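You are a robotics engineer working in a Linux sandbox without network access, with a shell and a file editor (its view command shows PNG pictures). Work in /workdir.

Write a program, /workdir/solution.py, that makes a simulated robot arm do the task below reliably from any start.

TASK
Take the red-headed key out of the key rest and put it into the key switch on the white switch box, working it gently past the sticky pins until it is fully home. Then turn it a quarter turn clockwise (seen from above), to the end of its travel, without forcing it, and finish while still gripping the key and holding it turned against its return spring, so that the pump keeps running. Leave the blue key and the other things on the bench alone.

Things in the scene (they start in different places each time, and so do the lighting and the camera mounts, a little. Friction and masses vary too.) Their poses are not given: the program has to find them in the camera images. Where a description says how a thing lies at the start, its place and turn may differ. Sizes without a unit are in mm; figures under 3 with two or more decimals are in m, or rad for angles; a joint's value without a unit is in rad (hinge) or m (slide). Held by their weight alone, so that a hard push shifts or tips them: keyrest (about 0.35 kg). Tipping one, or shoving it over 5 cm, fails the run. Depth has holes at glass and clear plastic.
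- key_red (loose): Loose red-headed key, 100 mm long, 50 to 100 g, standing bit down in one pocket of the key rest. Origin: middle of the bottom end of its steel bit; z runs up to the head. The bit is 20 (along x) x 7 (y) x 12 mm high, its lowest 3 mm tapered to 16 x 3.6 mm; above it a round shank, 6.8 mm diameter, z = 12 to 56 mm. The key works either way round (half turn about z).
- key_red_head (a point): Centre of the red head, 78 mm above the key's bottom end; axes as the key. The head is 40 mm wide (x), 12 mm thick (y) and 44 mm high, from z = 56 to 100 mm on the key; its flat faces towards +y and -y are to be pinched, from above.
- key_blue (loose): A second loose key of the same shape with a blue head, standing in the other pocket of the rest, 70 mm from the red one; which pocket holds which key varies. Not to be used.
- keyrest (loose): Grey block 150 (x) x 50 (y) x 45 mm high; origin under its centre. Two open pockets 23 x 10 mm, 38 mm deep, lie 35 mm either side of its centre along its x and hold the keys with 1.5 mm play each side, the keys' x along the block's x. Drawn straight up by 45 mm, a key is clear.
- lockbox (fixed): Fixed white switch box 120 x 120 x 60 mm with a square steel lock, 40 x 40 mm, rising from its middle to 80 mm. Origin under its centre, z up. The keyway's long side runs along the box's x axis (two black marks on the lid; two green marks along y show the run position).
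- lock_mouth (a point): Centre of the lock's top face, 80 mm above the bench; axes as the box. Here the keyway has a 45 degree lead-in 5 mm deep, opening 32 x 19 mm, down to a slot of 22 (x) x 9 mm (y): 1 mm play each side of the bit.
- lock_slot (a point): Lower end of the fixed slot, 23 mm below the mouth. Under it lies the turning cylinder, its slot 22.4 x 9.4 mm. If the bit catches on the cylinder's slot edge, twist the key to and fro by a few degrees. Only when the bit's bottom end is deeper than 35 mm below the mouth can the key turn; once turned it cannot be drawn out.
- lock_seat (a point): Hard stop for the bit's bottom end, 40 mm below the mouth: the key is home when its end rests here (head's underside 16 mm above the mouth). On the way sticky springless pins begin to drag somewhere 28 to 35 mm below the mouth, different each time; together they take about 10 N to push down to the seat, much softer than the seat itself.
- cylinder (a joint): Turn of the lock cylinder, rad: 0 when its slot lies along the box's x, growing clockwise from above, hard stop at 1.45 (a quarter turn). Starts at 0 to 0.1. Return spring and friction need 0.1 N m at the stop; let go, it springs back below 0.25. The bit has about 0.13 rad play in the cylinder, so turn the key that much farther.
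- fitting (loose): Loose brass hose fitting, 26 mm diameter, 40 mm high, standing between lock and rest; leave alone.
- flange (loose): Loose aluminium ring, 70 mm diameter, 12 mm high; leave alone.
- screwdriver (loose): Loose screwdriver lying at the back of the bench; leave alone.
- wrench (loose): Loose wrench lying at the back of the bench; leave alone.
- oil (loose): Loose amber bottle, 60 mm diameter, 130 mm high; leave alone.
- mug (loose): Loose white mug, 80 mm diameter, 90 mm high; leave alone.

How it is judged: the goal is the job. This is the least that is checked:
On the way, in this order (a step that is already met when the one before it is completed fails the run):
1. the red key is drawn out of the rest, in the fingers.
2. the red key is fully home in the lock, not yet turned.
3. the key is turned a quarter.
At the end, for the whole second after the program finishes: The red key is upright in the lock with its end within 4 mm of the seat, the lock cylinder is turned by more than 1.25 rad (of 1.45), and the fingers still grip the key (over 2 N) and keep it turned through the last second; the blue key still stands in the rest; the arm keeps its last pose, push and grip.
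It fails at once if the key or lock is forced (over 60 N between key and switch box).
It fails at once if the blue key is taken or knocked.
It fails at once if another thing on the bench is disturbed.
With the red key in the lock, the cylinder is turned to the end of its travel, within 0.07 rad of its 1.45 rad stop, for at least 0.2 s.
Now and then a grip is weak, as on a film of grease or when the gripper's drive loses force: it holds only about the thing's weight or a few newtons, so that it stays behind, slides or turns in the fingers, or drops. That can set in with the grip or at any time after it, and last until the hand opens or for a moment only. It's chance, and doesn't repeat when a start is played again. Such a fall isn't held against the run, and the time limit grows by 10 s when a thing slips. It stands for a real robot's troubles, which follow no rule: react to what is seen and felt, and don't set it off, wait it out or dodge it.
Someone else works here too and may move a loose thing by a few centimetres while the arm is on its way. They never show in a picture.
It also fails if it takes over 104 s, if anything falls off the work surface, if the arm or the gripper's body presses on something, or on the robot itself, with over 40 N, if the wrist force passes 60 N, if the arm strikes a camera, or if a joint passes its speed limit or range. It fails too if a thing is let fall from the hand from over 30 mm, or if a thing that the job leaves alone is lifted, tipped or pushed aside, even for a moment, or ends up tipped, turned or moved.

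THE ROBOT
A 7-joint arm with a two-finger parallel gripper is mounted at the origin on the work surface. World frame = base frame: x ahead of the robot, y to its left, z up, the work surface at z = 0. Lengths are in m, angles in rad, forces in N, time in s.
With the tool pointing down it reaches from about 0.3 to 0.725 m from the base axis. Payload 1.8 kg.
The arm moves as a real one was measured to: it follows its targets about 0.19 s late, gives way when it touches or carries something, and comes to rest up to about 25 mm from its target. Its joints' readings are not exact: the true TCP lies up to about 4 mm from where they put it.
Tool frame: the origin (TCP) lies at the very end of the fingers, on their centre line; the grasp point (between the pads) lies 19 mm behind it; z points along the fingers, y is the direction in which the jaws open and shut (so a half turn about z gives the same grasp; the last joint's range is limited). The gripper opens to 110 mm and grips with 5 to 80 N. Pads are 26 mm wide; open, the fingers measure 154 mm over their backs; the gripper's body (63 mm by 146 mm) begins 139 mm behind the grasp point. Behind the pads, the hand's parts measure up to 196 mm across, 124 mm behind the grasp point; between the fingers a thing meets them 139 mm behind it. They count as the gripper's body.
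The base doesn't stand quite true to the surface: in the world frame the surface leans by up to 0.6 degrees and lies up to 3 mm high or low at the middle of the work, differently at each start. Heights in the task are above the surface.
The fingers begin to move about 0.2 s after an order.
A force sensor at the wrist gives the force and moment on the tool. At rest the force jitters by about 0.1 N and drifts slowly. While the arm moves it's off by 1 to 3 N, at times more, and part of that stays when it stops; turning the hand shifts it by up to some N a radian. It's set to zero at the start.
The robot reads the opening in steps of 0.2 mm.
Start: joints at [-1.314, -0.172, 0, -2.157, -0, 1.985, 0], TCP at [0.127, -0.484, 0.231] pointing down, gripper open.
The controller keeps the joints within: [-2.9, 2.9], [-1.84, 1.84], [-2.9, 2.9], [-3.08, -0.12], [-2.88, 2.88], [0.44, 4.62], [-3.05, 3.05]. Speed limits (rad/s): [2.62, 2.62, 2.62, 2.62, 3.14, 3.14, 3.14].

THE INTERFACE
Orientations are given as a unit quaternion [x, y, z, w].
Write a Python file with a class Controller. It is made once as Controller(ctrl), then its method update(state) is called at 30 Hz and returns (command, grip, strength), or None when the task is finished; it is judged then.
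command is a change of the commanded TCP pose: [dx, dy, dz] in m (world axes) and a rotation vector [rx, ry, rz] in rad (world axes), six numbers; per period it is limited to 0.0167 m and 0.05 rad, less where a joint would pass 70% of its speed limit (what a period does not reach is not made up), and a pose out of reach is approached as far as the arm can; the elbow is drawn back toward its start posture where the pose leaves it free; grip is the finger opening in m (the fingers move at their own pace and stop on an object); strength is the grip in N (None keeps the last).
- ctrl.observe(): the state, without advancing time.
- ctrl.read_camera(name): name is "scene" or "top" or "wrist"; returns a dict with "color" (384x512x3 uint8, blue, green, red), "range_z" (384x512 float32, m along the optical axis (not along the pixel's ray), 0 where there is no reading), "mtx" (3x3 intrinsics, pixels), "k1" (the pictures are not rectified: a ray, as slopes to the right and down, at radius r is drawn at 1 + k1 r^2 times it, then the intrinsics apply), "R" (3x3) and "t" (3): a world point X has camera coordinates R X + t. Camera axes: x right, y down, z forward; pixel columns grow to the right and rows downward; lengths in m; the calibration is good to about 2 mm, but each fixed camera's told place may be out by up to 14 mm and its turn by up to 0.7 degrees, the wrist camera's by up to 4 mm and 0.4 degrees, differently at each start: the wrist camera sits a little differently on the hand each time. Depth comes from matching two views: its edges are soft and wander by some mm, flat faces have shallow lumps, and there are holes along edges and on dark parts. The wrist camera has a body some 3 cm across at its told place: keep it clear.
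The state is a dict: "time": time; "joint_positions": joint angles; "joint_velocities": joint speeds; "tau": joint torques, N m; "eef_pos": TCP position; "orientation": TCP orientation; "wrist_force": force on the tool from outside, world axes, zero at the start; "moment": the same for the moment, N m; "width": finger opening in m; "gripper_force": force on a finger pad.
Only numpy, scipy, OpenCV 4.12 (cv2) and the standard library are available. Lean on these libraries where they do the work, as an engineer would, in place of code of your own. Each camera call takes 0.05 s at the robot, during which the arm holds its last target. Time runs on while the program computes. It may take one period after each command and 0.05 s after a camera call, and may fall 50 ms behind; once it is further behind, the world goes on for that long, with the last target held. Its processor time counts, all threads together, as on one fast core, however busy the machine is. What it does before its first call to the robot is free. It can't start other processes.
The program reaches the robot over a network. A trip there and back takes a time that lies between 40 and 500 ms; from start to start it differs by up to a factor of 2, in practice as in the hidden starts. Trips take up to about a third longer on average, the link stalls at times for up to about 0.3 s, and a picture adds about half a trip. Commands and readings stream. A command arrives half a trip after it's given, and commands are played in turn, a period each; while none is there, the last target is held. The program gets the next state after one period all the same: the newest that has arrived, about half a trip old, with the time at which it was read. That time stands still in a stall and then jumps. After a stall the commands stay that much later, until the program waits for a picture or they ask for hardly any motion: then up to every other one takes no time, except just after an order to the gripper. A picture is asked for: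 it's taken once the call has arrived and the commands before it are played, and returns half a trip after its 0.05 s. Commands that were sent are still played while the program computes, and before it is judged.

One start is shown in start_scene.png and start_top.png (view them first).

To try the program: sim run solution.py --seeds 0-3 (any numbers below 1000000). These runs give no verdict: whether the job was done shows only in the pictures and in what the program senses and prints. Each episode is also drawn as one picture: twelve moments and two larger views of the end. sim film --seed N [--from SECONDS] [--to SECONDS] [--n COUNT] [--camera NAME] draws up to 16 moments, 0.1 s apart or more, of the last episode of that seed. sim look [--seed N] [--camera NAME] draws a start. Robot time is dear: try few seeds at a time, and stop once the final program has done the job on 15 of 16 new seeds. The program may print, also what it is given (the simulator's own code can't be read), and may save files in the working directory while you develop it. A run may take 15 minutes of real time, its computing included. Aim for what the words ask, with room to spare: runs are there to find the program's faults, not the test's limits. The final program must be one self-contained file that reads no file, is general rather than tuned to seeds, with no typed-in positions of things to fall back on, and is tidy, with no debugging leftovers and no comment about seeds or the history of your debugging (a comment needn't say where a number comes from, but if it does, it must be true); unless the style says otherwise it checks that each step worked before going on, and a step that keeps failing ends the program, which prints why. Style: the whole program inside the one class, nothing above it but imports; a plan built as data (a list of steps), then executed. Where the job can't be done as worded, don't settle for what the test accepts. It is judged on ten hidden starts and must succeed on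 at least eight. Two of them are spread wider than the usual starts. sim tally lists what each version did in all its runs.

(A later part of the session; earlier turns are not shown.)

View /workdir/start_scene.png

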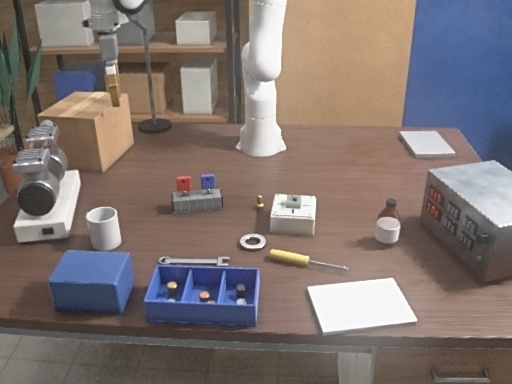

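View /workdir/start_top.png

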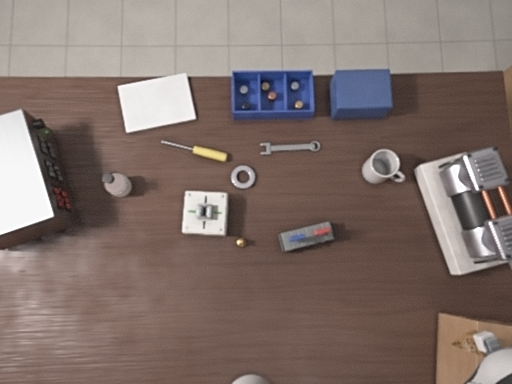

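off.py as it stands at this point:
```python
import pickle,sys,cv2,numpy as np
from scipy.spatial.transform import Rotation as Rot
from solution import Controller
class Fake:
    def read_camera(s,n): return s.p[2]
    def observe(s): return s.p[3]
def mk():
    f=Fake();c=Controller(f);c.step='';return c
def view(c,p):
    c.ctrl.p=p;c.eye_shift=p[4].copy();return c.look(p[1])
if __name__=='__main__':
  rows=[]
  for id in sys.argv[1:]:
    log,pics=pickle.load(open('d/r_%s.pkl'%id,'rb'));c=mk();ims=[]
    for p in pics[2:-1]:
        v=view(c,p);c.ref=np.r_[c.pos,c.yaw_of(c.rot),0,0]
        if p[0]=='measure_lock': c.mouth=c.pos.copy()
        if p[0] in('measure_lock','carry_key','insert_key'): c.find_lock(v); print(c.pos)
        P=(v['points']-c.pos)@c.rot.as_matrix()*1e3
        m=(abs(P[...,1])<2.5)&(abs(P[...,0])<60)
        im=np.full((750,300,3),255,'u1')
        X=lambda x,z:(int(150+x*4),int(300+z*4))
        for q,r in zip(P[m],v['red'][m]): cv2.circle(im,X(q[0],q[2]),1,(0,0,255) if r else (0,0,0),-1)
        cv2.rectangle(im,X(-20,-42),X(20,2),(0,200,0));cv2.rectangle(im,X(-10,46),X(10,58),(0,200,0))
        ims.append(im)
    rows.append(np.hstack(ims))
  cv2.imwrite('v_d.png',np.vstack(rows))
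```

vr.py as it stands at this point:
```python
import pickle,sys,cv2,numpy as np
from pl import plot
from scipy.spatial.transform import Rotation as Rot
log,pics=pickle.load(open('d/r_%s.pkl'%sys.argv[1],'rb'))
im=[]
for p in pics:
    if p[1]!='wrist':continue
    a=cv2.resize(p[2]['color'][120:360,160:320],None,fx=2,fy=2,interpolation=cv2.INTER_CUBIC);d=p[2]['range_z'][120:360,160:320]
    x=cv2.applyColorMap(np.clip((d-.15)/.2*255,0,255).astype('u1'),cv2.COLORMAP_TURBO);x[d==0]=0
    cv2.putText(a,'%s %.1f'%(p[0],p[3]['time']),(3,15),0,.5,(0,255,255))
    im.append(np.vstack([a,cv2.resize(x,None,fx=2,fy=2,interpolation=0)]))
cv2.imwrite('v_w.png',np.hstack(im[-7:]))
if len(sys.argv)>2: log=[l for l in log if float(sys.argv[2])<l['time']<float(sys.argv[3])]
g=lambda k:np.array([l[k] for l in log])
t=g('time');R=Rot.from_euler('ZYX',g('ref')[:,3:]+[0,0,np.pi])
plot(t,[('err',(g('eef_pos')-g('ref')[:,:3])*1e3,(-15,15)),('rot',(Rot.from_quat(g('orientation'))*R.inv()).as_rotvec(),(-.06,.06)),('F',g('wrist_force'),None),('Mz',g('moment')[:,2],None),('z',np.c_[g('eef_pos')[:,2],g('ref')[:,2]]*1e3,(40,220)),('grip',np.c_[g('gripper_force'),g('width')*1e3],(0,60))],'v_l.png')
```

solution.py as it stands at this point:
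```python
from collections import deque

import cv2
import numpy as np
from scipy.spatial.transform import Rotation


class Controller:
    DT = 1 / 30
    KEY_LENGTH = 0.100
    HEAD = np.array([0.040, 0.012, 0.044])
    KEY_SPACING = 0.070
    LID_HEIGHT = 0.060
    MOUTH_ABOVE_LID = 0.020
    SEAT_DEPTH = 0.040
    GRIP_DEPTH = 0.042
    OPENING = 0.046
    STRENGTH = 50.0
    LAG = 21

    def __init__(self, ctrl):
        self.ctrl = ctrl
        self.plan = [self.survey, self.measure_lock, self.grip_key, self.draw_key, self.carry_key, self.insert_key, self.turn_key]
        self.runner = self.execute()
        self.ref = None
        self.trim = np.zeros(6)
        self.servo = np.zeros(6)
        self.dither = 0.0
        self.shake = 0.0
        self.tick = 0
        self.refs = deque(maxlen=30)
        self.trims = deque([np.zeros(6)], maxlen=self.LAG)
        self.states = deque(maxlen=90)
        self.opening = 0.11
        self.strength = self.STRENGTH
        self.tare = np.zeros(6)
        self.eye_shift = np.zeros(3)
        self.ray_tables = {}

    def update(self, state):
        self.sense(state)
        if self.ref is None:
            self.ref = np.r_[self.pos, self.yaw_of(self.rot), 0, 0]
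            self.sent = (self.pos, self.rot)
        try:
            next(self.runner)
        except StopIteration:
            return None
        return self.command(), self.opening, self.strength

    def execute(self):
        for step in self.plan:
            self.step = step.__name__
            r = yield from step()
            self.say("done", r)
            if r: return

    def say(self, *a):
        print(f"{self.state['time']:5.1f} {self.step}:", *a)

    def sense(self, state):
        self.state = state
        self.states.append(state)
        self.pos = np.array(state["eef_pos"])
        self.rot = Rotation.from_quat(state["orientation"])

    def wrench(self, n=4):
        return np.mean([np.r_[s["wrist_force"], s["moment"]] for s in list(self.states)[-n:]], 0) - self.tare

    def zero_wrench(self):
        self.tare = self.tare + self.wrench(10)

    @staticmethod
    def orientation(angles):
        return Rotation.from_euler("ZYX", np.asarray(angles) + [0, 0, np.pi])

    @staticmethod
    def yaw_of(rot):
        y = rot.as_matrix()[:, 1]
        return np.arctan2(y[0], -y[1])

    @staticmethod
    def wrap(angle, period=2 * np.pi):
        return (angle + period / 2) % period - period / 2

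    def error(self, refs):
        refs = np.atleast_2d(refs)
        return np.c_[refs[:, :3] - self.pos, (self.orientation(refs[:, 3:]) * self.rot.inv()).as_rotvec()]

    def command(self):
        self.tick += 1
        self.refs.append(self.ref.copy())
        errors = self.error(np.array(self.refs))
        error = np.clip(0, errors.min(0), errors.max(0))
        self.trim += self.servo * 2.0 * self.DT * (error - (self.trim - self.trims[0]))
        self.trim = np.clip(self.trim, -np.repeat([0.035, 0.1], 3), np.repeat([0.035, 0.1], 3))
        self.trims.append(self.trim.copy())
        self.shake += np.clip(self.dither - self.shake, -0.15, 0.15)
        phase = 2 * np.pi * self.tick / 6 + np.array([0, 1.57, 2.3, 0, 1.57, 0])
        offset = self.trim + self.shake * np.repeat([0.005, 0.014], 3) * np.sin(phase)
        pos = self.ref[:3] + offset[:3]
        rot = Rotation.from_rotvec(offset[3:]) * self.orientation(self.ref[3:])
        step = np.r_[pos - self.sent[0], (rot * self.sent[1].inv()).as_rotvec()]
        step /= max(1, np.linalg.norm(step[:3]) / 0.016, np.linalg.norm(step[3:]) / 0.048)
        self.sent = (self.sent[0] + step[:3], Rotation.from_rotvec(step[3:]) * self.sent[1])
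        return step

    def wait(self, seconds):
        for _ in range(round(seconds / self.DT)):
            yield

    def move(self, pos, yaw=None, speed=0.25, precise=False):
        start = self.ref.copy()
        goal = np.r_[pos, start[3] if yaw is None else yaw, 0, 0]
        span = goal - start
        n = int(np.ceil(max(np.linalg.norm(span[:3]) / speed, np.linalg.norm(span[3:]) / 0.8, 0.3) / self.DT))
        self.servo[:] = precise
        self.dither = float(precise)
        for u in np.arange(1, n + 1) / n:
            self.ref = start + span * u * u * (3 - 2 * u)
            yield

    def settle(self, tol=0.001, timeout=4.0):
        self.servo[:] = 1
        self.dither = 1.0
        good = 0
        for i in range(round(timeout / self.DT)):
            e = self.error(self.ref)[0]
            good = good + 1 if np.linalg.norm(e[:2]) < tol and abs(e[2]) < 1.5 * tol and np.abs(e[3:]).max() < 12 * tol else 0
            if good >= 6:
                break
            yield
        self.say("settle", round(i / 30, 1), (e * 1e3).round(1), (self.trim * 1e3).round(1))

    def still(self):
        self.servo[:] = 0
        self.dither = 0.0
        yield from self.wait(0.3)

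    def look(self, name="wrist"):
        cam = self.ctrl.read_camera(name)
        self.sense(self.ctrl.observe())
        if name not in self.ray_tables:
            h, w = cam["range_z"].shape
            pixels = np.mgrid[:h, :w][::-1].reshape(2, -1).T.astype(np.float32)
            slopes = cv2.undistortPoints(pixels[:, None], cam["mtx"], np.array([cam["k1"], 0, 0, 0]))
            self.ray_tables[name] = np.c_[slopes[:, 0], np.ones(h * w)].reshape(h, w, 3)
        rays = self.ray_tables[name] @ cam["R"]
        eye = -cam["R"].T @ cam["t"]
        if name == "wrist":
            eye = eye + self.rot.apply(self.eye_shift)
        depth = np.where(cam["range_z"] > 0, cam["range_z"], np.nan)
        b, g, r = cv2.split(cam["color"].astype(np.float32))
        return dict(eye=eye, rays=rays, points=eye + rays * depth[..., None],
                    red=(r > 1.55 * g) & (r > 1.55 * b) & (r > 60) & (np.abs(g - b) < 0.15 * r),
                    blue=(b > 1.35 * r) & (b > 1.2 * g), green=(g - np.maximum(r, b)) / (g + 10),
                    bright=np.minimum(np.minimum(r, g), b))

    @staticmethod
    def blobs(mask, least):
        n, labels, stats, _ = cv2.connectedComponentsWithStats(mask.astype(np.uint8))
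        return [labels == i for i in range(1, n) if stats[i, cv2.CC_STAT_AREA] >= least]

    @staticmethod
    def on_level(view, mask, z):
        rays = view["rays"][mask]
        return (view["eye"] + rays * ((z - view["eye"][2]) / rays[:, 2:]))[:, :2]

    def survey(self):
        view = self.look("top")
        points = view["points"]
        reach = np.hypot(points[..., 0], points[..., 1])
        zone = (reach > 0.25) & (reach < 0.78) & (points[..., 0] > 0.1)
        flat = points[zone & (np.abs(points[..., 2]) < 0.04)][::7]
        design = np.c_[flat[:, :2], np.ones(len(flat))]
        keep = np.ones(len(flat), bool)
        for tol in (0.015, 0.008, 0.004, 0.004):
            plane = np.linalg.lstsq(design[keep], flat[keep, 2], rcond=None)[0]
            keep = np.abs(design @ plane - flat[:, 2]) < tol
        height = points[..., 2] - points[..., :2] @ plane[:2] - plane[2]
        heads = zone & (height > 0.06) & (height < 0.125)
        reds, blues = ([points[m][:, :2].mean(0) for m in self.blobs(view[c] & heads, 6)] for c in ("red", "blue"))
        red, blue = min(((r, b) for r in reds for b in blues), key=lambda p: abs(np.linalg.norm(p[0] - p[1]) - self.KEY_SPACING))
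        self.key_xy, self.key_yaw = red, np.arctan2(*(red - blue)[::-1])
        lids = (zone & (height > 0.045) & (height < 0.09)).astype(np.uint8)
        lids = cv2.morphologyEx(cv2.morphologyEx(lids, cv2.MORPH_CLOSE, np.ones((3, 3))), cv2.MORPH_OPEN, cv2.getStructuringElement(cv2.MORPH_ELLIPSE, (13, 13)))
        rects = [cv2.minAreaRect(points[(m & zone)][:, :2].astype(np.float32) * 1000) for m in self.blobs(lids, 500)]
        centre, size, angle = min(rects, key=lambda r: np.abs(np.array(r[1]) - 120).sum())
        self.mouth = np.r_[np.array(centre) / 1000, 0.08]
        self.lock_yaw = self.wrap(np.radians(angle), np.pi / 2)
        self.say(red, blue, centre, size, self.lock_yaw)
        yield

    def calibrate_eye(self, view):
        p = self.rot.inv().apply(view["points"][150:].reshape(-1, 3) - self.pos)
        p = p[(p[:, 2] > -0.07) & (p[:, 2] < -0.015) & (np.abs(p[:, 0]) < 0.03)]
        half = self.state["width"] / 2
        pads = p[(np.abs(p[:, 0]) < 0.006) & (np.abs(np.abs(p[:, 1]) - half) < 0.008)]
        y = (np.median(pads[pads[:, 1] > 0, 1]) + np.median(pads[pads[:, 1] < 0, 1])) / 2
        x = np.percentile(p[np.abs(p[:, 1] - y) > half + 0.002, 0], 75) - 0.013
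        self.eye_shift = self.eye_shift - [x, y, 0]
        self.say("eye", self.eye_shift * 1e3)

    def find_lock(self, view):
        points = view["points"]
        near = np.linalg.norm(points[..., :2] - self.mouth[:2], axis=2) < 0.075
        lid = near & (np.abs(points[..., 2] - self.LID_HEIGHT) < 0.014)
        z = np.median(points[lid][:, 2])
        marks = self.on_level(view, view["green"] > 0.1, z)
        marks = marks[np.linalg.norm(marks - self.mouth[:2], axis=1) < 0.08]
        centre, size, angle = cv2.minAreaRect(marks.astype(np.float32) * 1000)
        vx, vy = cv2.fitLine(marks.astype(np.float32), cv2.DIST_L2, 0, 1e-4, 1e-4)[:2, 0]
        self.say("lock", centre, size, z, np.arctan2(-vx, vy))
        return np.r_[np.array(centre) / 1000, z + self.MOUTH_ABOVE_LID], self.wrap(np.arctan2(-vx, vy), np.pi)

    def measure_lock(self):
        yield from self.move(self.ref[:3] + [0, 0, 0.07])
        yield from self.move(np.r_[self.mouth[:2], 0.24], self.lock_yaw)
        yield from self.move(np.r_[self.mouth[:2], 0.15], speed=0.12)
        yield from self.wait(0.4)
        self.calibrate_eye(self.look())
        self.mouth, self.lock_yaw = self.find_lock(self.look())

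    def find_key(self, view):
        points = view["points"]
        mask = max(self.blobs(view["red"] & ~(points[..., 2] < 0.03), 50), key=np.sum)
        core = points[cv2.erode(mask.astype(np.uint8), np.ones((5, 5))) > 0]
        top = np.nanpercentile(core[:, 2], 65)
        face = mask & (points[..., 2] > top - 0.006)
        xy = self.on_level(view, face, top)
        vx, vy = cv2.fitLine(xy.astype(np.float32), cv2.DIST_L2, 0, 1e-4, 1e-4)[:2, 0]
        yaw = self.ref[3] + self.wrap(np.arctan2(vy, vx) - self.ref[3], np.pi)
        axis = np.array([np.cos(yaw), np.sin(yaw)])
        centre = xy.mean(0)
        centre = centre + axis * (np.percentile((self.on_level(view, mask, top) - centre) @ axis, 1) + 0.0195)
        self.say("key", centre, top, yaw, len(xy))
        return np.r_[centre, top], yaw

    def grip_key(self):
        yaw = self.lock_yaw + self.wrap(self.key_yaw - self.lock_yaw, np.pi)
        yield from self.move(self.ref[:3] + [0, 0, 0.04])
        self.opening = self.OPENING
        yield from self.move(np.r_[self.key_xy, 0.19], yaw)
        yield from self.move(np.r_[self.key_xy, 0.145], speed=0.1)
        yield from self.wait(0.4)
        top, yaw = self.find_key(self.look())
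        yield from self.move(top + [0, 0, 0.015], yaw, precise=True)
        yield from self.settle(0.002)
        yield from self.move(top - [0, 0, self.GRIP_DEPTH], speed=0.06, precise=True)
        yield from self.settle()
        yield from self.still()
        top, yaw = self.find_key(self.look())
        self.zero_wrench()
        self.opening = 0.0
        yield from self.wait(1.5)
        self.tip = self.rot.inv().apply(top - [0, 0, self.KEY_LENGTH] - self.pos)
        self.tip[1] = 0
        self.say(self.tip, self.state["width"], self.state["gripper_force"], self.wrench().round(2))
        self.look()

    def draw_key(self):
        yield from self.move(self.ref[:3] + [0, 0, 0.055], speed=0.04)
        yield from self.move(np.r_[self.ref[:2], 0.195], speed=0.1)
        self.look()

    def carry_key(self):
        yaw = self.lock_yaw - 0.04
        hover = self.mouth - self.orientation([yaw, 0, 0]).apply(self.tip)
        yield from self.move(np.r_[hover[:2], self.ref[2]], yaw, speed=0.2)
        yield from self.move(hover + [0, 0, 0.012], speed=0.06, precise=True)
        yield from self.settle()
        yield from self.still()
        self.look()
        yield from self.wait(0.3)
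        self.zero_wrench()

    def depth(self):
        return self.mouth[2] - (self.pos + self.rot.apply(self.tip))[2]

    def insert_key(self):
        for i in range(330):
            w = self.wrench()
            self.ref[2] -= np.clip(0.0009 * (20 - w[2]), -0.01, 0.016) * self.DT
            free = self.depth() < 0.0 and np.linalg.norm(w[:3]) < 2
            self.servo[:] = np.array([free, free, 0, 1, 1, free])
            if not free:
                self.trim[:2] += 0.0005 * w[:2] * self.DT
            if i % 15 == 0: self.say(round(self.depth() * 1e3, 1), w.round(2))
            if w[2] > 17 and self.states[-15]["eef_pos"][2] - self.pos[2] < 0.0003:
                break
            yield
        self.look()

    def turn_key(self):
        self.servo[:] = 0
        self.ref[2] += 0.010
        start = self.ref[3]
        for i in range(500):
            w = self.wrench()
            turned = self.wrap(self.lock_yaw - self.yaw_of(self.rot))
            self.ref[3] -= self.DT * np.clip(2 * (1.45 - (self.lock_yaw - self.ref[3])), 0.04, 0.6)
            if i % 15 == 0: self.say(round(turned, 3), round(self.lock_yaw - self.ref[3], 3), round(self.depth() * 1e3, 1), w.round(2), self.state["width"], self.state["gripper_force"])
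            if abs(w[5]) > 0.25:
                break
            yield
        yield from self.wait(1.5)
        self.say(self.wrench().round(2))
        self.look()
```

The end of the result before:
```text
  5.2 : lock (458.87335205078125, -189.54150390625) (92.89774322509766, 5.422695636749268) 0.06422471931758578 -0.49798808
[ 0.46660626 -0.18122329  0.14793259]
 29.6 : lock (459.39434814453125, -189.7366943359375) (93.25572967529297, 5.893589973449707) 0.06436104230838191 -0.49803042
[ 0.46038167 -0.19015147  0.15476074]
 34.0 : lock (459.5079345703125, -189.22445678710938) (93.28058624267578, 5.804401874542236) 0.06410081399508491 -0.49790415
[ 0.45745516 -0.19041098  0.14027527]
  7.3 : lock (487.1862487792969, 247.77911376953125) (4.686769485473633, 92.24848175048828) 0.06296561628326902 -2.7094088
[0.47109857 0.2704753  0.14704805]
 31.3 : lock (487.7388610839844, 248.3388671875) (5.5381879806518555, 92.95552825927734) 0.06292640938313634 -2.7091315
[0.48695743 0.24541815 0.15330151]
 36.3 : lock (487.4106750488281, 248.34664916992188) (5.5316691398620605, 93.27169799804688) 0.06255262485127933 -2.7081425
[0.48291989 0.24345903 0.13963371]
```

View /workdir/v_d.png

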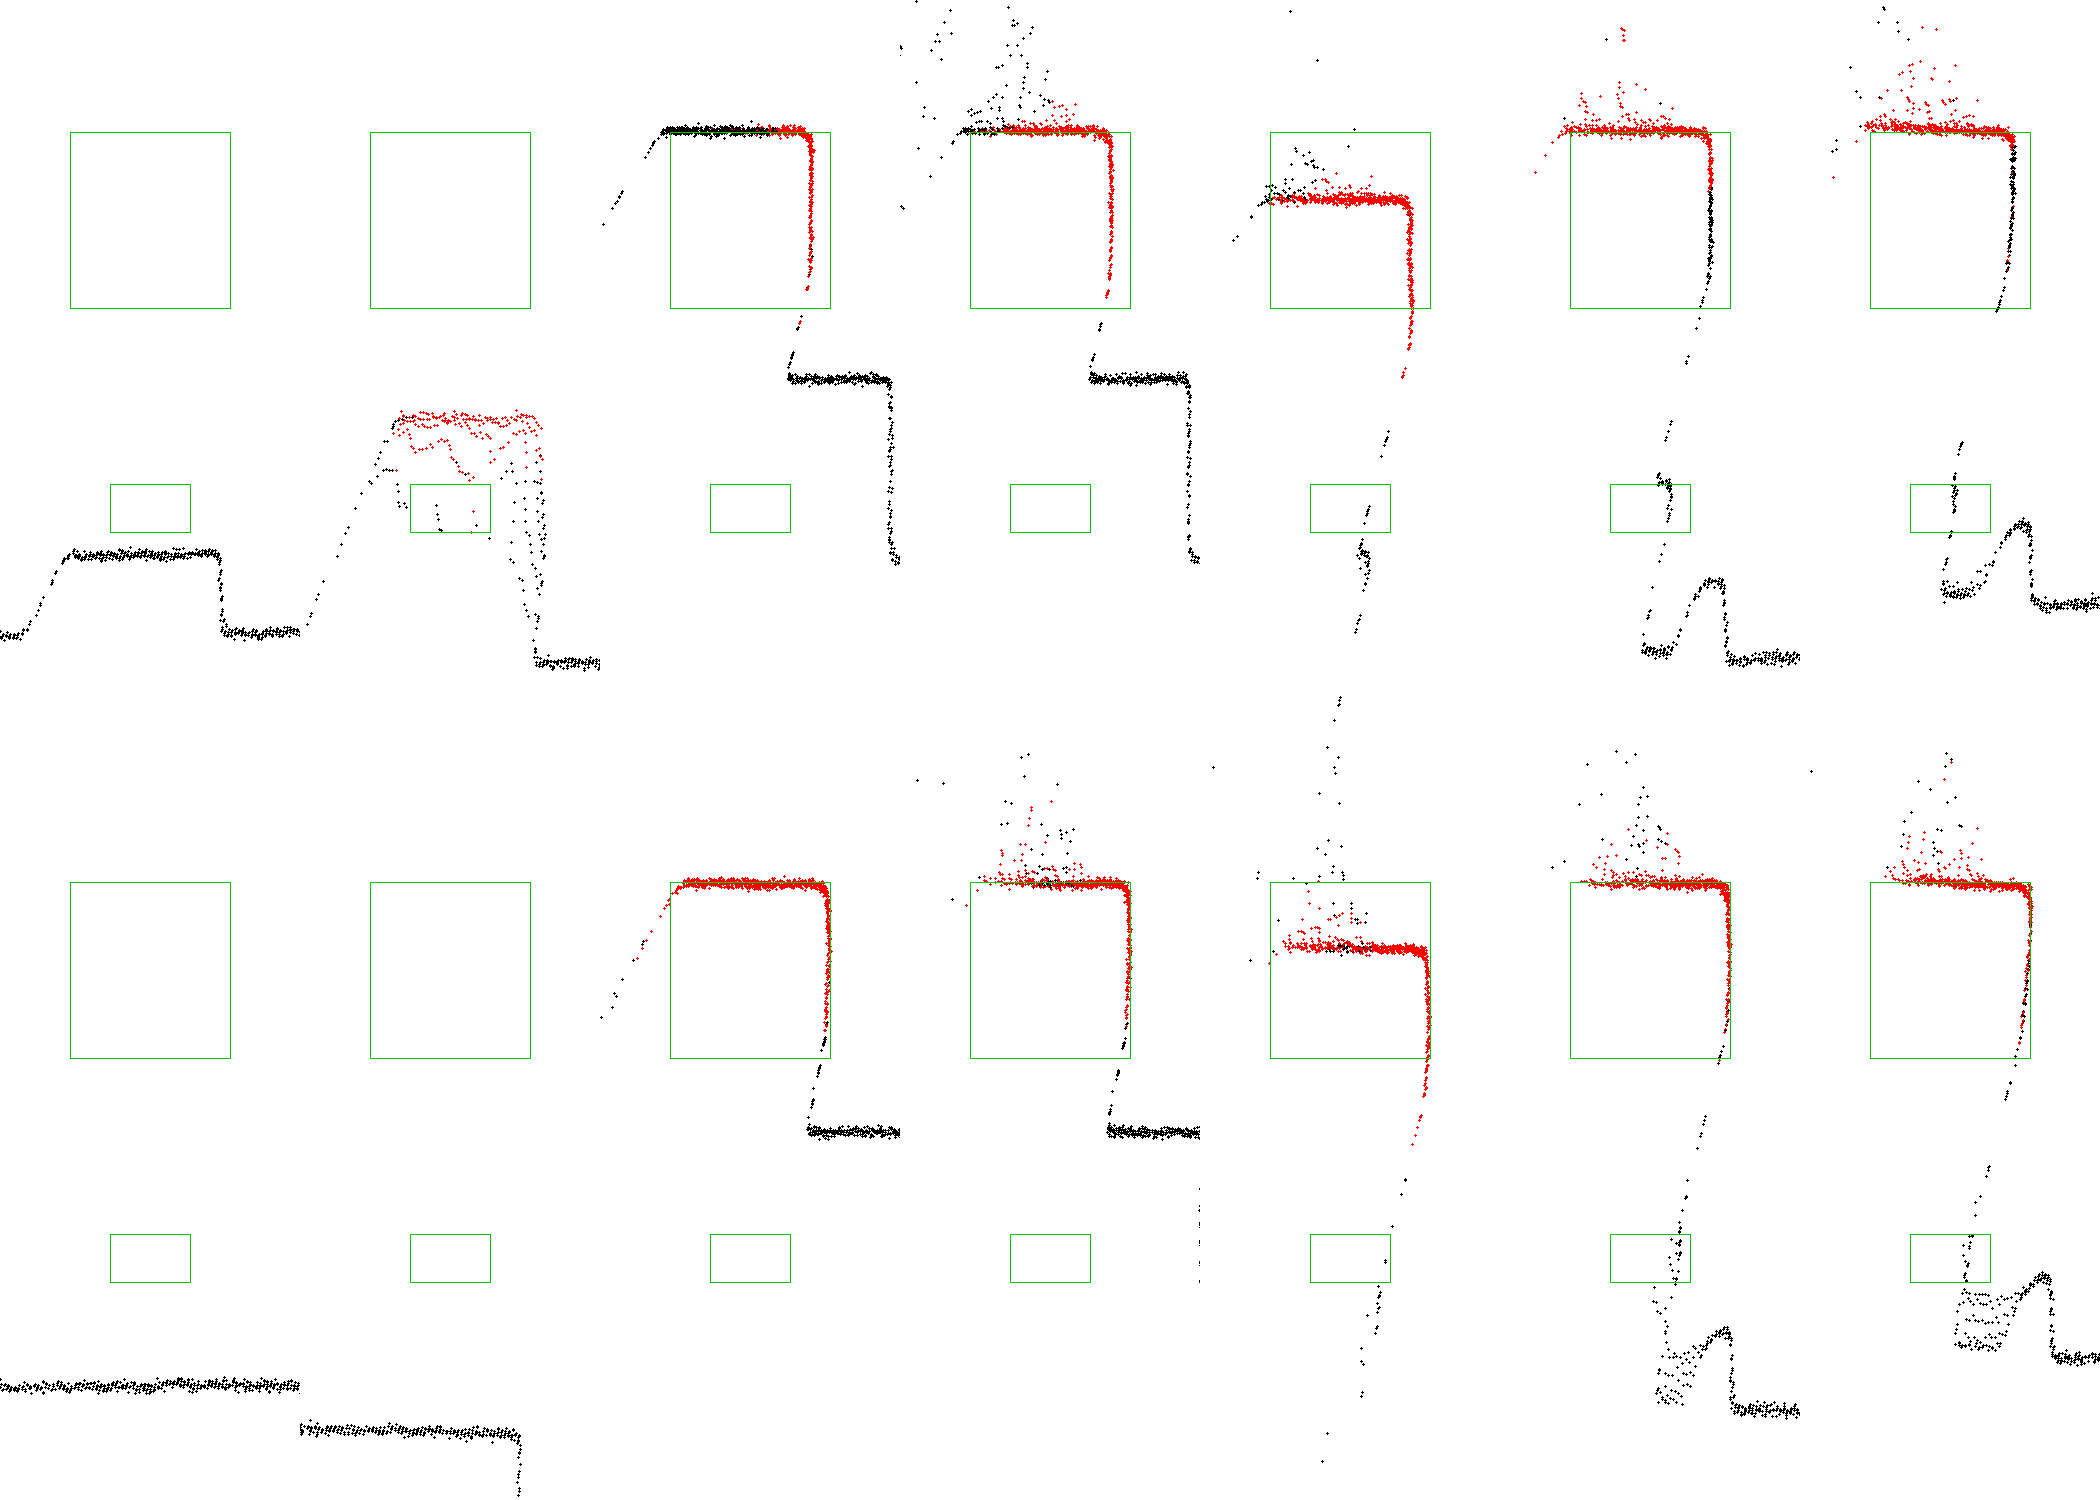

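```bash
cd /workdir; cat > solution.py <<'E'
from collections import Counter, deque

import cv2
import numpy as np
from scipy.optimize import least_squares
from scipy.spatial.transform import Rotation


class Controller:
    """Takes the red key from its rest, pushes it home in the lock, turns it and holds it there.

    Every step of the plan is a generator that yields once per control period. It returns None
    when it has checked that it worked, or else the name of what went wrong.
    """

    # Each step with its remedies: fault -> the steps to run in its place.
    REGRIP = ["let_go", "approach_key", "grip_key"]
    PLAN = [
        ("survey_bench", {"not seen": ["survey_bench"]}),
        ("measure_lock", {"not seen": ["measure_lock"]}),
        ("approach_key", {"not seen": ["search_key", "approach_key"]}),
        ("grip_key", {"missed": REGRIP}),
        ("draw_key", {"slipped": REGRIP + ["draw_key"]}),
        ("carry_key", {}),
        ("push_key_home", {"blocked": ["back_out", "carry_key", "push_key_home"],
                           "slipped": REGRIP + ["push_key_home"]}),
        ("turn_key", {"slipped": ["turn_back"] + REGRIP + ["push_key_home", "turn_key"],
                      "blocked": ["turn_back", "push_key_home", "turn_key"]}),
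    ]
    TRIES = 4

    # The things, in m and rad.
    KEY_LENGTH = 0.100
    HEAD_WIDTH = 0.040
    KEY_SPACING = 0.070
    KEY_TOP_IN_REST = 0.107
    BOX_SIDE = 0.120
    LID_HEIGHT = 0.060
    MOUTH_ABOVE_LID = 0.020
    SEAT_DEPTH = 0.040
    FULL_TURN = 1.45 + 0.13         # the cylinder's travel and the bit's play in it

    # The hand.
    DT = 1 / 30
    PAD_HALF_WIDTH = 0.013
    WIDE, AJAR = 0.110, 0.046       # finger openings
    STRENGTH = 50.0
    GRIP_DEPTH = 0.042              # fingertips below the top of the key
    CARRY_HEIGHT = 0.135            # of the key's end, clear of the blue key
    ENTRY_TURN = 0.04               # splits the cylinder's unknown start angle

    def __init__(self, ctrl):
        self.ctrl = ctrl
        self.runner = self.execute()
        self.states = deque(maxlen=60)
        self.tare = np.zeros(6)
        self.opening = self.WIDE
        self.ref = None             # wanted TCP pose: x, y, z, yaw, pitch, roll
        self.refs = deque(maxlen=30)
        self.trim = np.zeros(6)     # learnt offset between the target sent and the pose reached
        self.nudge = np.zeros(6)
        self.servo = np.zeros(6)    # which axes are servoed to the wanted pose
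        self.softness = 0.0         # m of sideways give per N
        self.dither = 0.0
        self.tick = 0
        self.ray_tables = {}
        self.mount = None
        self.eye_shift = np.zeros(3)

    # ---- Running the plan ----

    def update(self, state):
        self.sense(state)
        if self.ref is None:
            self.ref = np.r_[self.pos, self.yaw_of(self.rot), 0, 0]
            self.sent = (self.pos, self.rot)
        try:
            next(self.runner)
        except StopIteration:
            return None
        return self.command(), self.opening, self.STRENGTH

    def execute(self):
        remedies = dict(self.PLAN)
        queue = deque(name for name, _ in self.PLAN)
        failures = Counter()
        while queue:
            self.step = queue.popleft()
            fault = yield from getattr(self, self.step)()
            if fault is None:
                continue
            failures[self.step] += 1
            remedy = remedies.get(self.step, {}).get(fault)
            if remedy is None or failures[self.step] >= self.TRIES:
                self.say(f"giving up, {fault} (try {failures[self.step]})")
                return
            self.say(f"{fault}, trying again")
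            queue.extendleft(reversed(remedy))
        self.say("the key is home, turned and held")

    def say(self, text):
        print(f"{self.state['time']:5.1f} s {self.step}: {text}")

    # ---- Sensing ----

    def sense(self, state):
        self.state = state
        self.states.append(state)
        self.pos = np.array(state["eef_pos"])
        self.rot = Rotation.from_quat(state["orientation"])

    def recent(self, name, count=6):
        return np.array([state[name] for state in list(self.states)[-count:]])

    def wrench(self, count=6):
        return np.r_[self.recent("wrist_force", count).mean(0), self.recent("moment", count).mean(0)] - self.tare

    def zero_wrench(self):
        self.tare = self.tare + self.wrench(12)

    def holding(self):
        return 0.006 < self.state["width"] < 0.020

    def grip_is_firm(self):
        return 0.006 < self.state["width"] < 0.0135 and self.recent("gripper_force").max() > 0.5 * self.STRENGTH

    def key_depth(self):
        """How far the key's end is below the lock's mouth, if it has not moved in the fingers."""
        return self.mouth[2] - (self.pos + self.rot.apply(self.tip))[2]

    def key_turn(self):
        return self.wrap(self.lock_yaw - self.yaw_of(self.rot))

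    # ---- Geometry ----

    @staticmethod
    def orientation(angles):
        """The tool's orientation; it points straight down at zero pitch and roll."""
        return Rotation.from_euler("ZYX", np.asarray(angles) + [0, 0, np.pi])

    @staticmethod
    def yaw_of(rot):
        jaw = rot.apply([0, 1, 0])
        return np.arctan2(jaw[0], -jaw[1])

    @staticmethod
    def wrap(angle, period=2 * np.pi):
        return (angle + period / 2) % period - period / 2

    def wrist_yaw(self, yaw, place, last_joint):
        """Of yaw and its half turns, the one that puts the last joint nearest the given angle."""
        ideal = np.arctan2(place[1], place[0]) - last_joint
        return ideal + self.wrap(yaw - ideal, np.pi)

    def pose_for_key(self, depth, turn):
        """The TCP pose that holds the key upright on the lock's axis at this depth and turn."""
        angles = [self.lock_yaw - turn, self.lean, 0]
        return np.r_[self.mouth - [0, 0, depth] - self.orientation(angles).apply(self.tip), angles]

    # ---- Moving ----

    def error(self, refs):
        pos = self.recent("eef_pos").mean(0)
        rot = Rotation.from_quat(self.recent("orientation")).mean()
        refs = np.atleast_2d(refs)
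        return np.c_[refs[:, :3] - pos, (self.orientation(refs[:, 3:]) * rot.inv()).as_rotvec()]

    def command(self):
        """The change of target: the wanted pose, a PI correction and a dither against joint friction."""
        self.tick += 1
        self.refs.append(self.ref.copy())
        # Readings come late, so only a pose outside the span of the recent wanted ones is an error.
        errors = self.error(np.array(self.refs))
        error = np.clip(0, errors.min(0), errors.max(0))
        error[:2] += self.softness * self.wrench()[:2]
        error = self.servo * np.clip(error, -np.repeat([0.01, 0.04], 3), np.repeat([0.01, 0.04], 3))
        self.trim = np.clip(self.trim + 0.6 * self.DT * error, -np.repeat([0.03, 0.1], 3), np.repeat([0.03, 0.1], 3))
        self.nudge += 0.3 * (0.45 * error - self.nudge)
        self.dither += np.clip(self.servo.max() - self.dither, -0.15, 0.15)
        wave = np.sin(2 * np.pi * self.tick / 6 + np.array([0, 1.57, 2.3, 0, 1.57, 0]))
        offset = self.trim + self.nudge + self.dither * np.repeat([0.0055, 0.014], 3) * wave
        pos = self.ref[:3] + offset[:3]
        rot = Rotation.from_rotvec(offset[3:]) * self.orientation(self.ref[3:])
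        step = np.r_[pos - self.sent[0], (rot * self.sent[1].inv()).as_rotvec()]
        step /= max(1, np.linalg.norm(step[:3]) / 0.016, np.linalg.norm(step[3:]) / 0.048)
        self.sent = (self.sent[0] + step[:3], Rotation.from_rotvec(step[3:]) * self.sent[1])
        return step

    def wait(self, seconds):
        for _ in range(round(seconds / self.DT)):
            yield

    def move(self, pose, speed=0.25, precise=False, stop=lambda: False):
        """Glides to a pose (the angles left out stay as they are); False if stopped on the way."""
        start = self.ref.copy()
        span = np.r_[pose, start[len(pose):]] - start
        seconds = max(np.linalg.norm(span[:3]) / speed, np.linalg.norm(span[3:]) / 0.8, 0.3)
        self.servo[:] = precise
        for u in np.linspace(0, 1, round(seconds / self.DT) + 1)[1:]:
            if stop():
                return False
            self.ref = start + span * u * u * (3 - 2 * u)
            yield
        return True

    def rise(self, height, **how):
        return (yield from self.move(np.r_[self.ref[:2], height], **how))

    def settle(self, tolerance=0.001, seconds=4.0, stop=lambda: False):
        """Servos until the arm is at the wanted pose or the time is up; False if stopped."""
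        self.servo[:] = 1
        limits = tolerance * np.array([1, 1, 2.5, 12, 12, 12])
        good = 0
        for i in range(round(seconds / self.DT)):
            if stop():
                return False
            good = good + 1 if (np.abs(self.error(self.ref)[0]) < limits).all() else 0
            if good >= 6:
                break
            yield
        self.say(f"settle {i/30:.1f} {(self.error(self.ref)[0]*1e3).round(1)}") #DBG
        return True

    def rest(self, seconds=0.3):
        self.servo[:] = 0
        yield from self.wait(seconds)

    # ---- Seeing ----

    def look(self, name="wrist"):
        """A picture as world points and rays with colour masks; for the wrist, also in the tool's frame."""
        camera = self.ctrl.read_camera(name)
        self.sense(self.ctrl.observe())
        if name not in self.ray_tables:
            rows, columns = camera["range_z"].shape
            pixels = np.mgrid[:rows, :columns][::-1].reshape(2, -1).T.astype(np.float32)
            slopes = cv2.undistortPoints(pixels[:, None], camera["mtx"], np.array([camera["k1"], 0, 0, 0]))
            self.ray_tables[name] = np.c_[slopes[:, 0], np.ones(len(pixels))].reshape(rows, columns, 3)
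        depth = np.where(camera["range_z"] > 0, camera["range_z"], np.nan)[..., None]
        eye = -camera["R"].T @ camera["t"]
        view = {"rays": self.ray_tables[name] @ camera["R"]}
        if name == "wrist":
            if self.mount is None:
                self.mount = (camera["R"] @ self.rot.as_matrix(), self.rot.inv().apply(eye - self.pos))
            view["tool"] = self.mount[1] + self.eye_shift + self.ray_tables[name] @ self.mount[0] * depth
            view["tool_axes"] = camera["R"].T @ self.mount[0]
            view["tcp"] = eye - view["tool_axes"] @ self.mount[1]
            eye = eye + view["tool_axes"] @ self.eye_shift
        b, g, r = cv2.split(camera["color"].astype(np.float32))
        view.update(eye=eye, points=eye + view["rays"] * depth,
                    red=(r > 1.35 * np.maximum(g, b)) & (r > 50) & (np.abs(g - b) < 0.12 * r),
                    blue=(b > 1.3 * r) & (b > 1.15 * g),
                    green=g - np.maximum(r, b) > 0.1 * (g + 10))
        return view

    @staticmethod
    def blobs(mask, least):
        count, labels, stats, _ = cv2.connectedComponentsWithStats(mask.astype(np.uint8))
        return [labels == i for i in range(1, count) if stats[i, cv2.CC_STAT_AREA] >= least]

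    @staticmethod
    def direction(xy):
        dx, dy = cv2.fitLine(xy.astype(np.float32), cv2.DIST_L2, 0, 1e-4, 1e-4)[:2, 0]
        return float(np.arctan2(dy, dx))

    @staticmethod
    def heights(view):
        """Height of each pixel above the bench; NaN outside the arm's reach."""
        points = view["points"]
        reach = np.hypot(points[..., 0], points[..., 1])
        zone = (reach > 0.25) & (reach < 0.80) & (points[..., 0] > 0.1)
        flat = points[zone & (np.abs(points[..., 2]) < 0.04)][::7]
        design = np.c_[flat[:, :2], np.ones(len(flat))]
        keep = np.ones(len(flat), bool)
        for tolerance in (0.015, 0.008, 0.004, 0.004):
            plane = np.linalg.lstsq(design[keep], flat[keep, 2], rcond=None)[0]
            keep = np.abs(design @ plane - flat[:, 2]) < tolerance
        return np.where(zone, points[..., 2] - points[..., :2] @ plane[:2] - plane[2], np.nan)

    def spot_keys(self, view, height):
        """From the top camera: the red head that has a blue one a pocket away, and their line's yaw."""
        level = (height > 0.07) & (height < 0.125)
        reds, blues = ([view["points"][blob][:, :2].mean(0) for blob in self.blobs(view[colour] & level, 6)]
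                       for colour in ("red", "blue"))
        pairs = [(abs(np.linalg.norm(red - blue) - self.KEY_SPACING), red, blue) for red in reds for blue in blues]
        misfit, red, blue = min(pairs, key=lambda pair: pair[0], default=(1, None, None))
        if misfit > 0.02:
            return None
        return np.r_[red, self.KEY_TOP_IN_REST], np.arctan2(*(red - blue)[::-1])

    def spot_box(self, view, height):
        """From the top camera: the middle of the square lid, and its yaw up to a quarter turn."""
        level = ((height > 0.045) & (height < 0.09)).astype(np.uint8)
        level = cv2.morphologyEx(level, cv2.MORPH_CLOSE, np.ones((3, 3)))
        level = cv2.morphologyEx(level, cv2.MORPH_OPEN, cv2.getStructuringElement(cv2.MORPH_ELLIPSE, (15, 15)))
        squares = []
        for blob in self.blobs(level, 600):
            points = view["points"][blob & np.isfinite(height)]
            centre, size, angle = cv2.minAreaRect(1000 * points[:, :2].astype(np.float32))
            misfit = np.abs(np.array(size) / 1000 - self.BOX_SIDE).sum()
            misfit += 3 * abs(np.nanmedian(height[blob]) - self.LID_HEIGHT)
            squares.append((misfit, np.array(centre) / 1000, np.radians(angle)))
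        misfit, centre, yaw = min(squares, key=lambda square: square[0], default=(1, None, None))
        if misfit > 0.08:
            return None
        return np.r_[centre, self.LID_HEIGHT + self.MOUTH_ABOVE_LID], self.wrap(yaw, np.pi / 2)

    def align_eye(self, view):
        """Takes the wrist camera's mounting error from where it sees the open fingers."""
        points = view["tool"].reshape(-1, 3)
        points = points[(points[:, 2] > -0.07) & (points[:, 2] < -0.015) & (np.abs(points[:, 0]) < 0.03)]
        half = self.state["width"] / 2
        pads = points[(np.abs(points[:, 0]) < 0.006) & (np.abs(np.abs(points[:, 1]) - half) < 0.008), 1]
        if min((pads > 0).sum(), (pads < 0).sum()) < 50:
            return False
        y = (np.median(pads[pads > 0]) + np.median(pads[pads < 0])) / 2
        x = np.percentile(points[np.abs(points[:, 1] - y) > half + 0.002, 0], 75) - self.PAD_HALF_WIDTH
        self.eye_shift = self.eye_shift - [x, y, 0]
        return True

    def see_lock(self, view):
        """The lock's mouth and yaw, from the lid's height and the two green marks on it."""
        points = view["points"]
        near = np.linalg.norm(points[..., :2] - self.mouth[:2], axis=2) < 0.085
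        lid = near & (np.abs(points[..., 2] - self.LID_HEIGHT) < 0.014)
        marks = self.blobs(view["green"] & (cv2.dilate(lid.astype(np.uint8), np.ones((7, 7))) > 0), 25)
        if len(marks) < 2:
            return None
        level = np.median(points[lid][:, 2])
        rays = view["rays"][np.any(marks, axis=0)]
        xy = (view["eye"] + rays * (level - view["eye"][2]) / rays[:, 2:])[:, :2]
        along = self.direction(xy)
        axis = np.array([np.cos(along), np.sin(along)])
        ends = np.percentile((xy - xy.mean(0)) @ axis, [1, 99])
        if not 0.08 < ends[1] - ends[0] < 0.10:
            return None
        return np.r_[xy.mean(0) + axis * ends.mean(), level + self.MOUTH_ABOVE_LID], along - np.pi / 2

    def fit_head(self, section):
        """Fits the head's top and near side to a slice of points (x toward the camera, z down).

        Returns the middle of its top and its lean, or None if the slice shows no head.
        """
        if len(section) < 100:
            return None
        half = self.HEAD_WIDTH / 2

        def upright(points, lean):
            return points @ np.array([[np.cos(lean), np.sin(lean)], [-np.sin(lean), np.cos(lean)]])

        def gaps(pose):
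            u, v = (upright(section, pose[2]) - pose[:2]).T
            to_top = np.hypot(v, np.maximum(np.abs(u) - half, 0))
            to_side = np.hypot(u - half, v - np.clip(v, 0, 0.028))
            return np.minimum(to_top, to_side)

        def densest(values):
            values = np.sort(values)
            first = np.argmax(np.searchsorted(values, values + 0.002) - np.arange(len(values)))
            return values[first] + 0.001

        guesses = []
        for lean in np.linspace(-0.8, 0.8, 33):
            u, v = upright(section, lean).T
            top = densest(v)
            guesses.append(np.array([np.percentile(u[np.abs(v - top) < 0.003], 97) + 0.001 - half, top, lean]))
        guess = max(guesses, key=lambda pose: (gaps(pose) < 0.0012).sum())
        pose = least_squares(gaps, guess, loss="arctan", f_scale=0.001, x_scale=[1, 1, 40], max_nfev=30).x
        if (gaps(pose) < 0.0015).sum() < max(80, 0.4 * len(section)):
            return None
        return upright(pose[:2], -pose[2]), pose[2]

    def see_standing_key(self, view):
        """The middle of the top of the red key and its yaw, seen past the open fingers."""
        points, tool = view["points"], view["tool"]
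        hand = (tool[..., 2] < 0.008) & (np.abs(tool[..., 1]) > self.state["width"] / 2 - 0.004)
        near = np.linalg.norm(points[..., :2] - self.key_top[:2], axis=2) < 0.10
        high = near & ~hand & ~view["blue"] & (np.abs(points[..., 2] - self.key_top[2]) < 0.035)
        head = max(self.blobs(high, 150), key=lambda blob: (blob & view["red"]).sum(), default=None)
        if head is None or (head & view["red"]).sum() < 40:
            return None
        points = points[head]
        face = points[np.abs(points[:, 2] - np.percentile(points[:, 2], 70)) < 0.004]
        yaw = self.ref[3] + self.wrap(self.direction(face[:, :2]) - self.ref[3], np.pi)
        frame = self.orientation([yaw, 0, 0])
        local = frame.inv().apply(points - face.mean(0))
        fit = self.fit_head(local[np.abs(local[:, 1]) < 0.0035][:, ::2])
        if fit is None or abs(fit[1]) > 0.35:
            return None
        self.say(f"key {face.mean(0) + frame.apply([fit[0][0], 0, fit[0][1]])} {yaw:.3f} {fit}") #DBG
        return face.mean(0) + frame.apply([fit[0][0], 0, fit[0][1]]), yaw

    def see_held_key(self, view):
        """The key's end in the tool's frame and its lean in the fingers, or None."""
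        tool = view["tool"]
        between = (np.abs(tool[..., 1]) < 0.003) & (np.abs(tool[..., 0]) < 0.045) & (np.abs(tool[..., 2] + 0.035) < 0.045)
        fit = self.fit_head(tool[between][:, ::2]) if self.holding() else None
        if fit is None:
            return None
        (x, z), lean = fit
        self.say(f"held {x*1e3:.1f} {z*1e3:.1f} {lean:.3f}") #DBG
        return np.array([x + self.KEY_LENGTH * np.sin(lean), 0, z + self.KEY_LENGTH * np.cos(lean)]), lean

    def remeasure_grip(self):
        """Updates where the key sits in the fingers; returns how far it has slid, or None if unseen."""
        held = self.see_held_key(self.look())
        if held is None:
            return None
        slid = max(abs(held[0][2] - self.tip[2]), 0.04 * abs(held[1] - self.lean))
        self.tip, self.lean = held
        return slid

    # ---- The steps ----

    def survey_bench(self):
        yield
        view = self.look("top")
        height = self.heights(view)
        keys, box = self.spot_keys(view, height), self.spot_box(view, height)
        if keys is None or box is None or not self.align_eye(self.look()):
            return "not seen"
        self.key_top, self.key_yaw = keys
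        self.mouth, self.lock_yaw = box

    def measure_lock(self):
        yield from self.rise(0.30)
        yield from self.move(np.r_[self.mouth[:2], 0.24, self.lock_yaw])
        yield from self.rise(0.16, speed=0.12)
        yield from self.rest(0.4)
        lock = self.see_lock(self.look())
        if lock is None:
            return "not seen"
        self.mouth = lock[0]
        self.lock_yaw = self.wrist_yaw(lock[1], self.mouth, -self.FULL_TURN / 2)
        self.key_yaw = self.wrist_yaw(self.key_yaw, self.key_top, 0.0)

    def approach_key(self):
        """Comes to hover over the key, following it if it has been moved."""
        above = self.key_top[2] + 0.05
        if np.linalg.norm(self.key_top[:2] - self.ref[:2]) > 0.03:
            yield from self.rise(0.20)
            yield from self.move(np.r_[self.key_top[:2], 0.20, self.key_yaw, 0])
        else:
            yield from self.rise(above, speed=0.1)
        for _ in range(4):
            yield from self.move(np.r_[self.key_top[:2], above, self.key_yaw, 0], speed=0.1)
            yield from self.rest()
            key = self.see_standing_key(self.look())
            if key is None:
                return "not seen"
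            moved = np.linalg.norm(key[0] - self.key_top)
            self.key_top, self.key_yaw = key
            if moved < 0.004 and above < self.key_top[2] + 0.03:
                return None
            above = self.key_top[2] + 0.02
        return "not seen"

    def grip_key(self):
        self.opening = self.AJAR
        self.zero_wrench()

        def bumped():
            return np.linalg.norm(self.wrench()[:3]) > 6

        for _ in range(3):
            grasp = np.r_[self.key_top - [0, 0, self.GRIP_DEPTH], self.key_yaw]
            arrived = yield from self.move(grasp, speed=0.05, precise=True, stop=bumped)
            if not (arrived and (yield from self.settle(stop=bumped))):
                return "missed"
            yield from self.rest()
            view = self.look()
            key = self.see_standing_key(view)
            if key is None:
                return "missed"
            self.key_top, self.key_yaw = key
            offset = (self.key_top - view["tcp"]) @ view["tool_axes"] + [0, 0, self.GRIP_DEPTH]
            self.say(f"offset {offset*1e3}") #DBG
            if (np.abs(offset) < [0.003, 0.002, 0.004]).all():
                break
        else:
            return "missed"
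        self.zero_wrench()
        self.opening = 0.0
        for _ in range(round(2.5 / self.DT)):
            yield
            if self.grip_is_firm() and np.ptp(self.recent("width")) < 0.0005:
                break
        self.tip, self.lean = offset + [0, 0, self.KEY_LENGTH - self.GRIP_DEPTH], 0.0
        if not self.grip_is_firm():
            return "missed"

    def draw_key(self):
        """Lifts the key part way, checks that it came along, then lifts it clear."""
        start = self.ref[2]
        self.softness = 0.0004
        yield from self.rise(start + 0.024, speed=0.03, precise=True)
        yield from self.wait(0.2)
        slid = self.remeasure_grip()
        if slid is None or slid > 0.004 or not self.grip_is_firm():
            yield from self.rise(start + min(slid or 0.0, 0.024), speed=0.03, precise=True)
            yield from self.wait(0.6)
            return "slipped"
        yield from self.rise(start + 0.050, speed=0.04, precise=True)
        self.softness = 0.0
        yield from self.rise(self.CARRY_HEIGHT + self.tip[2], speed=0.1)

    def carry_key(self):
        over = self.pose_for_key(self.mouth[2] - self.CARRY_HEIGHT, self.ENTRY_TURN)
        yield from self.move(over, speed=0.2, stop=lambda: not self.holding())
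        if self.remeasure_grip() is None:
            return "dropped"
        yield from self.move(self.pose_for_key(-0.025, self.ENTRY_TURN), speed=0.06, precise=True)
        yield from self.move(self.pose_for_key(-0.006, self.ENTRY_TURN), speed=0.025, precise=True)
        yield from self.settle()
        if not self.holding():
            return "dropped"
        self.zero_wrench()

    def push_key_home(self):
        """Feeds the key in under a force limit, twisting it when it catches, until it meets the seat."""
        depth = self.key_depth()
        yield from self.move(self.pose_for_key(depth, self.ENTRY_TURN), precise=True)
        self.servo[2] = 0
        self.softness = 0.0004
        fed, twist, stuck = depth, 0.0, 0.0
        for _ in range(round(16 / self.DT)):
            depth, force = self.key_depth(), self.wrench()[2]
            limit = 10.0 if depth < 0.025 else 21.0
            fed += self.DT * np.clip(0.0014 * (limit - force), -0.01, 0.013)
            fed = min(fed, self.SEAT_DEPTH + 0.010 + 0.002 * max(force, 0))
            stalled = force > 0.8 * limit and np.ptp(self.recent("eef_pos", 18)[:, 2]) < 0.0008
            stuck = stuck + self.DT if stalled else 0.0
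            twist = twist + self.DT if depth < 0.033 and (stalled or 0 < twist % 1.5 < 1.45) else 0.0
            self.ref = self.pose_for_key(fed, self.ENTRY_TURN + 0.07 * np.sin(2 * np.pi * twist / 1.5))
            if self.tick % 15 == 0: self.say(f"{depth*1e3:.1f} {fed*1e3:.1f} {self.wrench().round(2)} {twist:.1f}") #DBG
            if depth > self.SEAT_DEPTH + 0.005 or (depth > 0.025 and not self.grip_is_firm()):
                break
            if stalled and depth > 0.033 or stuck > (1.0 if depth < 0.015 else 4.0):
                break
            yield
        slid = self.remeasure_grip()
        depth, force = self.key_depth(), self.wrench()[2]
        self.say(f"key's end {1000 * depth:.1f} mm below the mouth, pushing with {force:.0f} N")
        yield from self.ease_off()
        if slid is None:
            return "slipped"
        if depth < 0.015:
            return "blocked"
        if slid > 0.004 or not self.grip_is_firm():
            return "slipped"
        if depth < self.SEAT_DEPTH - 0.003 or force < 14:
            return "blocked"

    def ease_off(self):
        """Lowers the push to what keeps the key resting where it is."""
        self.servo[2] = 0
        start, goal = self.ref[2], max(self.ref[2], self.pos[2] - 0.009)
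        for self.ref[2] in np.linspace(start, goal, 12):
            yield

    def turn_key(self):
        """Turns briskly to short of the stop, then creeps until the moment shows the stop."""
        fed = self.mouth[2] - (self.ref[:3] + self.orientation(self.ref[3:]).apply(self.tip))[2]
        turn = self.ENTRY_TURN
        self.servo[:] = [1, 1, 0, 1, 1, 0]
        for _ in range(round(14 / self.DT)):
            moment = self.wrench()[5]
            if self.tick % 8 == 0: self.say(f"{turn:.3f} {self.key_turn():.3f} {self.key_depth()*1e3:.1f} {self.wrench().round(2)} {self.state['width']}") #DBG
            if not self.grip_is_firm():
                return "slipped"
            if moment > 0.22 or turn > self.FULL_TURN + 0.2:
                break
            turn += self.DT * np.clip(2.5 * (self.FULL_TURN - 0.06 - turn), 0.04, min(0.5, 0.08 + 1.2 * turn))
            self.ref = self.pose_for_key(fed, turn)
            yield
        yield from self.rest(1.2)
        slid = self.remeasure_grip()
        moment, turned, depth = self.wrench()[5], self.key_turn(), self.key_depth()
        self.say(f"turned {turned:.2f} rad against {moment:.2f} N m, end {1000 * depth:.1f} mm below the mouth")
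        if slid is None or not self.grip_is_firm():
            return "slipped"
        if turned < self.FULL_TURN - 0.08 or moment < 0.1 or depth < self.SEAT_DEPTH - 0.003:
            return "blocked"

    # ---- Remedies ----

    def search_key(self):
        yield

    def let_go(self):
        self.softness = 0.0
        self.ref[2] = self.pos[2]
        yield from self.rest(0.4)
        if self.opening == 0.0 and self.holding():
            self.key_top = self.pos + self.rot.apply(self.tip) + [0, 0, self.KEY_LENGTH]
            self.key_yaw = self.ref[3]
        self.opening = self.AJAR
        yield from self.wait(0.6)

    def back_out(self):
        yield from self.move(self.pose_for_key(-0.02, self.ENTRY_TURN), speed=0.04, precise=True)
        self.softness = 0.0

    def turn_back(self):
        yield from self.move(self.pose_for_key(self.key_depth(), self.ENTRY_TURN + 0.06))
        yield from self.wait(0.8)
E
cat > t1.py <<'E'
from off import *
import time
for id in('14784','26361'):
    log,pics=pickle.load(open('d/r_%s.pkl'%id,'rb'));c=mk()
    v=view(c,pics[0]);h=c.heights(v);c.key_top,_=c.spot_keys(v,h);c.mouth,_=c.spot_box(v,h)
    view(c,pics[4])
    for p in pics[2:]:
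        t=time.time();v=view(c,p);c.ref=np.r_[c.pos,c.yaw_of(c.rot),0,0];c.step=p[0]
        if p[0]=='measure_lock': print(c.see_lock(v))
        elif p[3]['width']>.03: c.see_standing_key(v)
        else: c.see_held_key(v)
        print(time.time()-t)
import glob
for f in glob.glob('d/s_*'):
    o=pickle.load(open(f,'rb'));c=mk();v=view(c,('','top',o['top'],o['st'],np.zeros(3)));h=c.heights(v);print(c.spot_keys(v,h),c.spot_box(v,h))
    c.align_eye(view(c,('','wrist',o['wrist'],o['st'],np.zeros(3))));print(c.eye_shift*1e3)
E
python3 t1.py
```

```text
(array([ 0.45901998, -0.1896485 ,  0.08421087]), -0.4979882995274405)
0.01984572410583496
  8.4 s grip_key: key [0.51828446 0.170494   0.11342221] -1.358 (array([-0.0022075 , -0.00052442]), np.float64(0.006645407061100694))
0.030775070190429688
 17.1 s grip_key: key [0.51758239 0.17064249 0.11344832] -1.373 (array([-0.00271308, -0.00048166]), np.float64(-0.00552989779455203))
0.022270917892456055
 19.1 s grip_key: held -4.6 -42.2 0.003
0.013838529586791992
 21.9 s draw_key: held -4.6 -42.2 -0.000
0.014542818069458008
 29.6 s carry_key: held -4.6 -42.2 -0.006
0.014960289001464844
 34.0 s insert_key: held -3.6 -42.6 -0.049
0.013755559921264648
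 38.2 s turn_key: held -4.2 -42.4 -0.008
0.01649761199951172
(array([0.4871792 , 0.2478196 , 0.08295334]), -2.7094084779408316)
0.014011621475219727
 10.7 s grip_key: key [ 0.45384041 -0.04067604  0.11022565] 1.455 (array([-0.00230296, -0.00014786]), np.float64(-0.01606089267308652))
0.02490973472595215
 18.5 s grip_key: key [ 0.45514986 -0.03841741  0.10979817] 1.472 (array([-0.00226199, -0.00049719]), np.float64(-0.010100054320416933))
0.02355480194091797
 20.8 s grip_key: held -0.2 -41.6 -0.011
0.012839078903198242
 23.9 s draw_key: held -0.4 -41.5 -0.005
0.015216588973999023
 31.3 s carry_key: held -0.4 -41.5 -0.001
0.014268875122070312
 36.3 s insert_key: held 0.3 -41.8 -0.055
0.014699459075927734
 55.3 s turn_key: held -0.2 -41.7 -0.010
0.01632857322692871
(array([ 0.51696838, -0.27596521,  0.107     ]), np.float64(-1.8834401125452094)) (array([0.54441663, 0.08328448, 0.08      ]), np.float64(0.08659054399267596))
[-0.22731039  0.137612    0.        ]
(array([0.59069268, 0.20853104, 0.107     ]), np.float64(1.1241453779832782)) (array([ 0.41755972, -0.30644363,  0.08      ]), np.float64(-0.38584104241760664))
[ 3.13657419 -0.68576163  0.        ]
(array([0.5275854 , 0.17180528, 0.107     ]), np.float64(-1.321929938469385)) (array([ 0.4660816 , -0.18489954,  0.08      ]), np.float64(-0.5133222361629284))
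[ 2.22309111 -1.12371555  0.        ]
(array([0.60470742, 0.15731868, 0.107     ]), np.float64(1.2398481701151103)) (array([ 0.51323877, -0.30387299,  0.08      ]), np.float64(-0.4357743807502108))
[-1.02526967  0.07704934  0.        ]
(array([ 0.44272664, -0.02076469,  0.107     ]), np.float64(1.4987571924438534)) (array([0.47526828, 0.26848807, 0.08      ]), np.float64(0.42530166621104226))
[1.72650863 2.63905852 0.        ]
(array([ 0.46135808, -0.24187691,  0.107     ]), np.float64(-2.0607702819254383)) (array([0.4494404 , 0.18723236, 0.08      ]), np.float64(-0.19481928848700258))
[-3.05851994 -1.06689741  0.        ]
```

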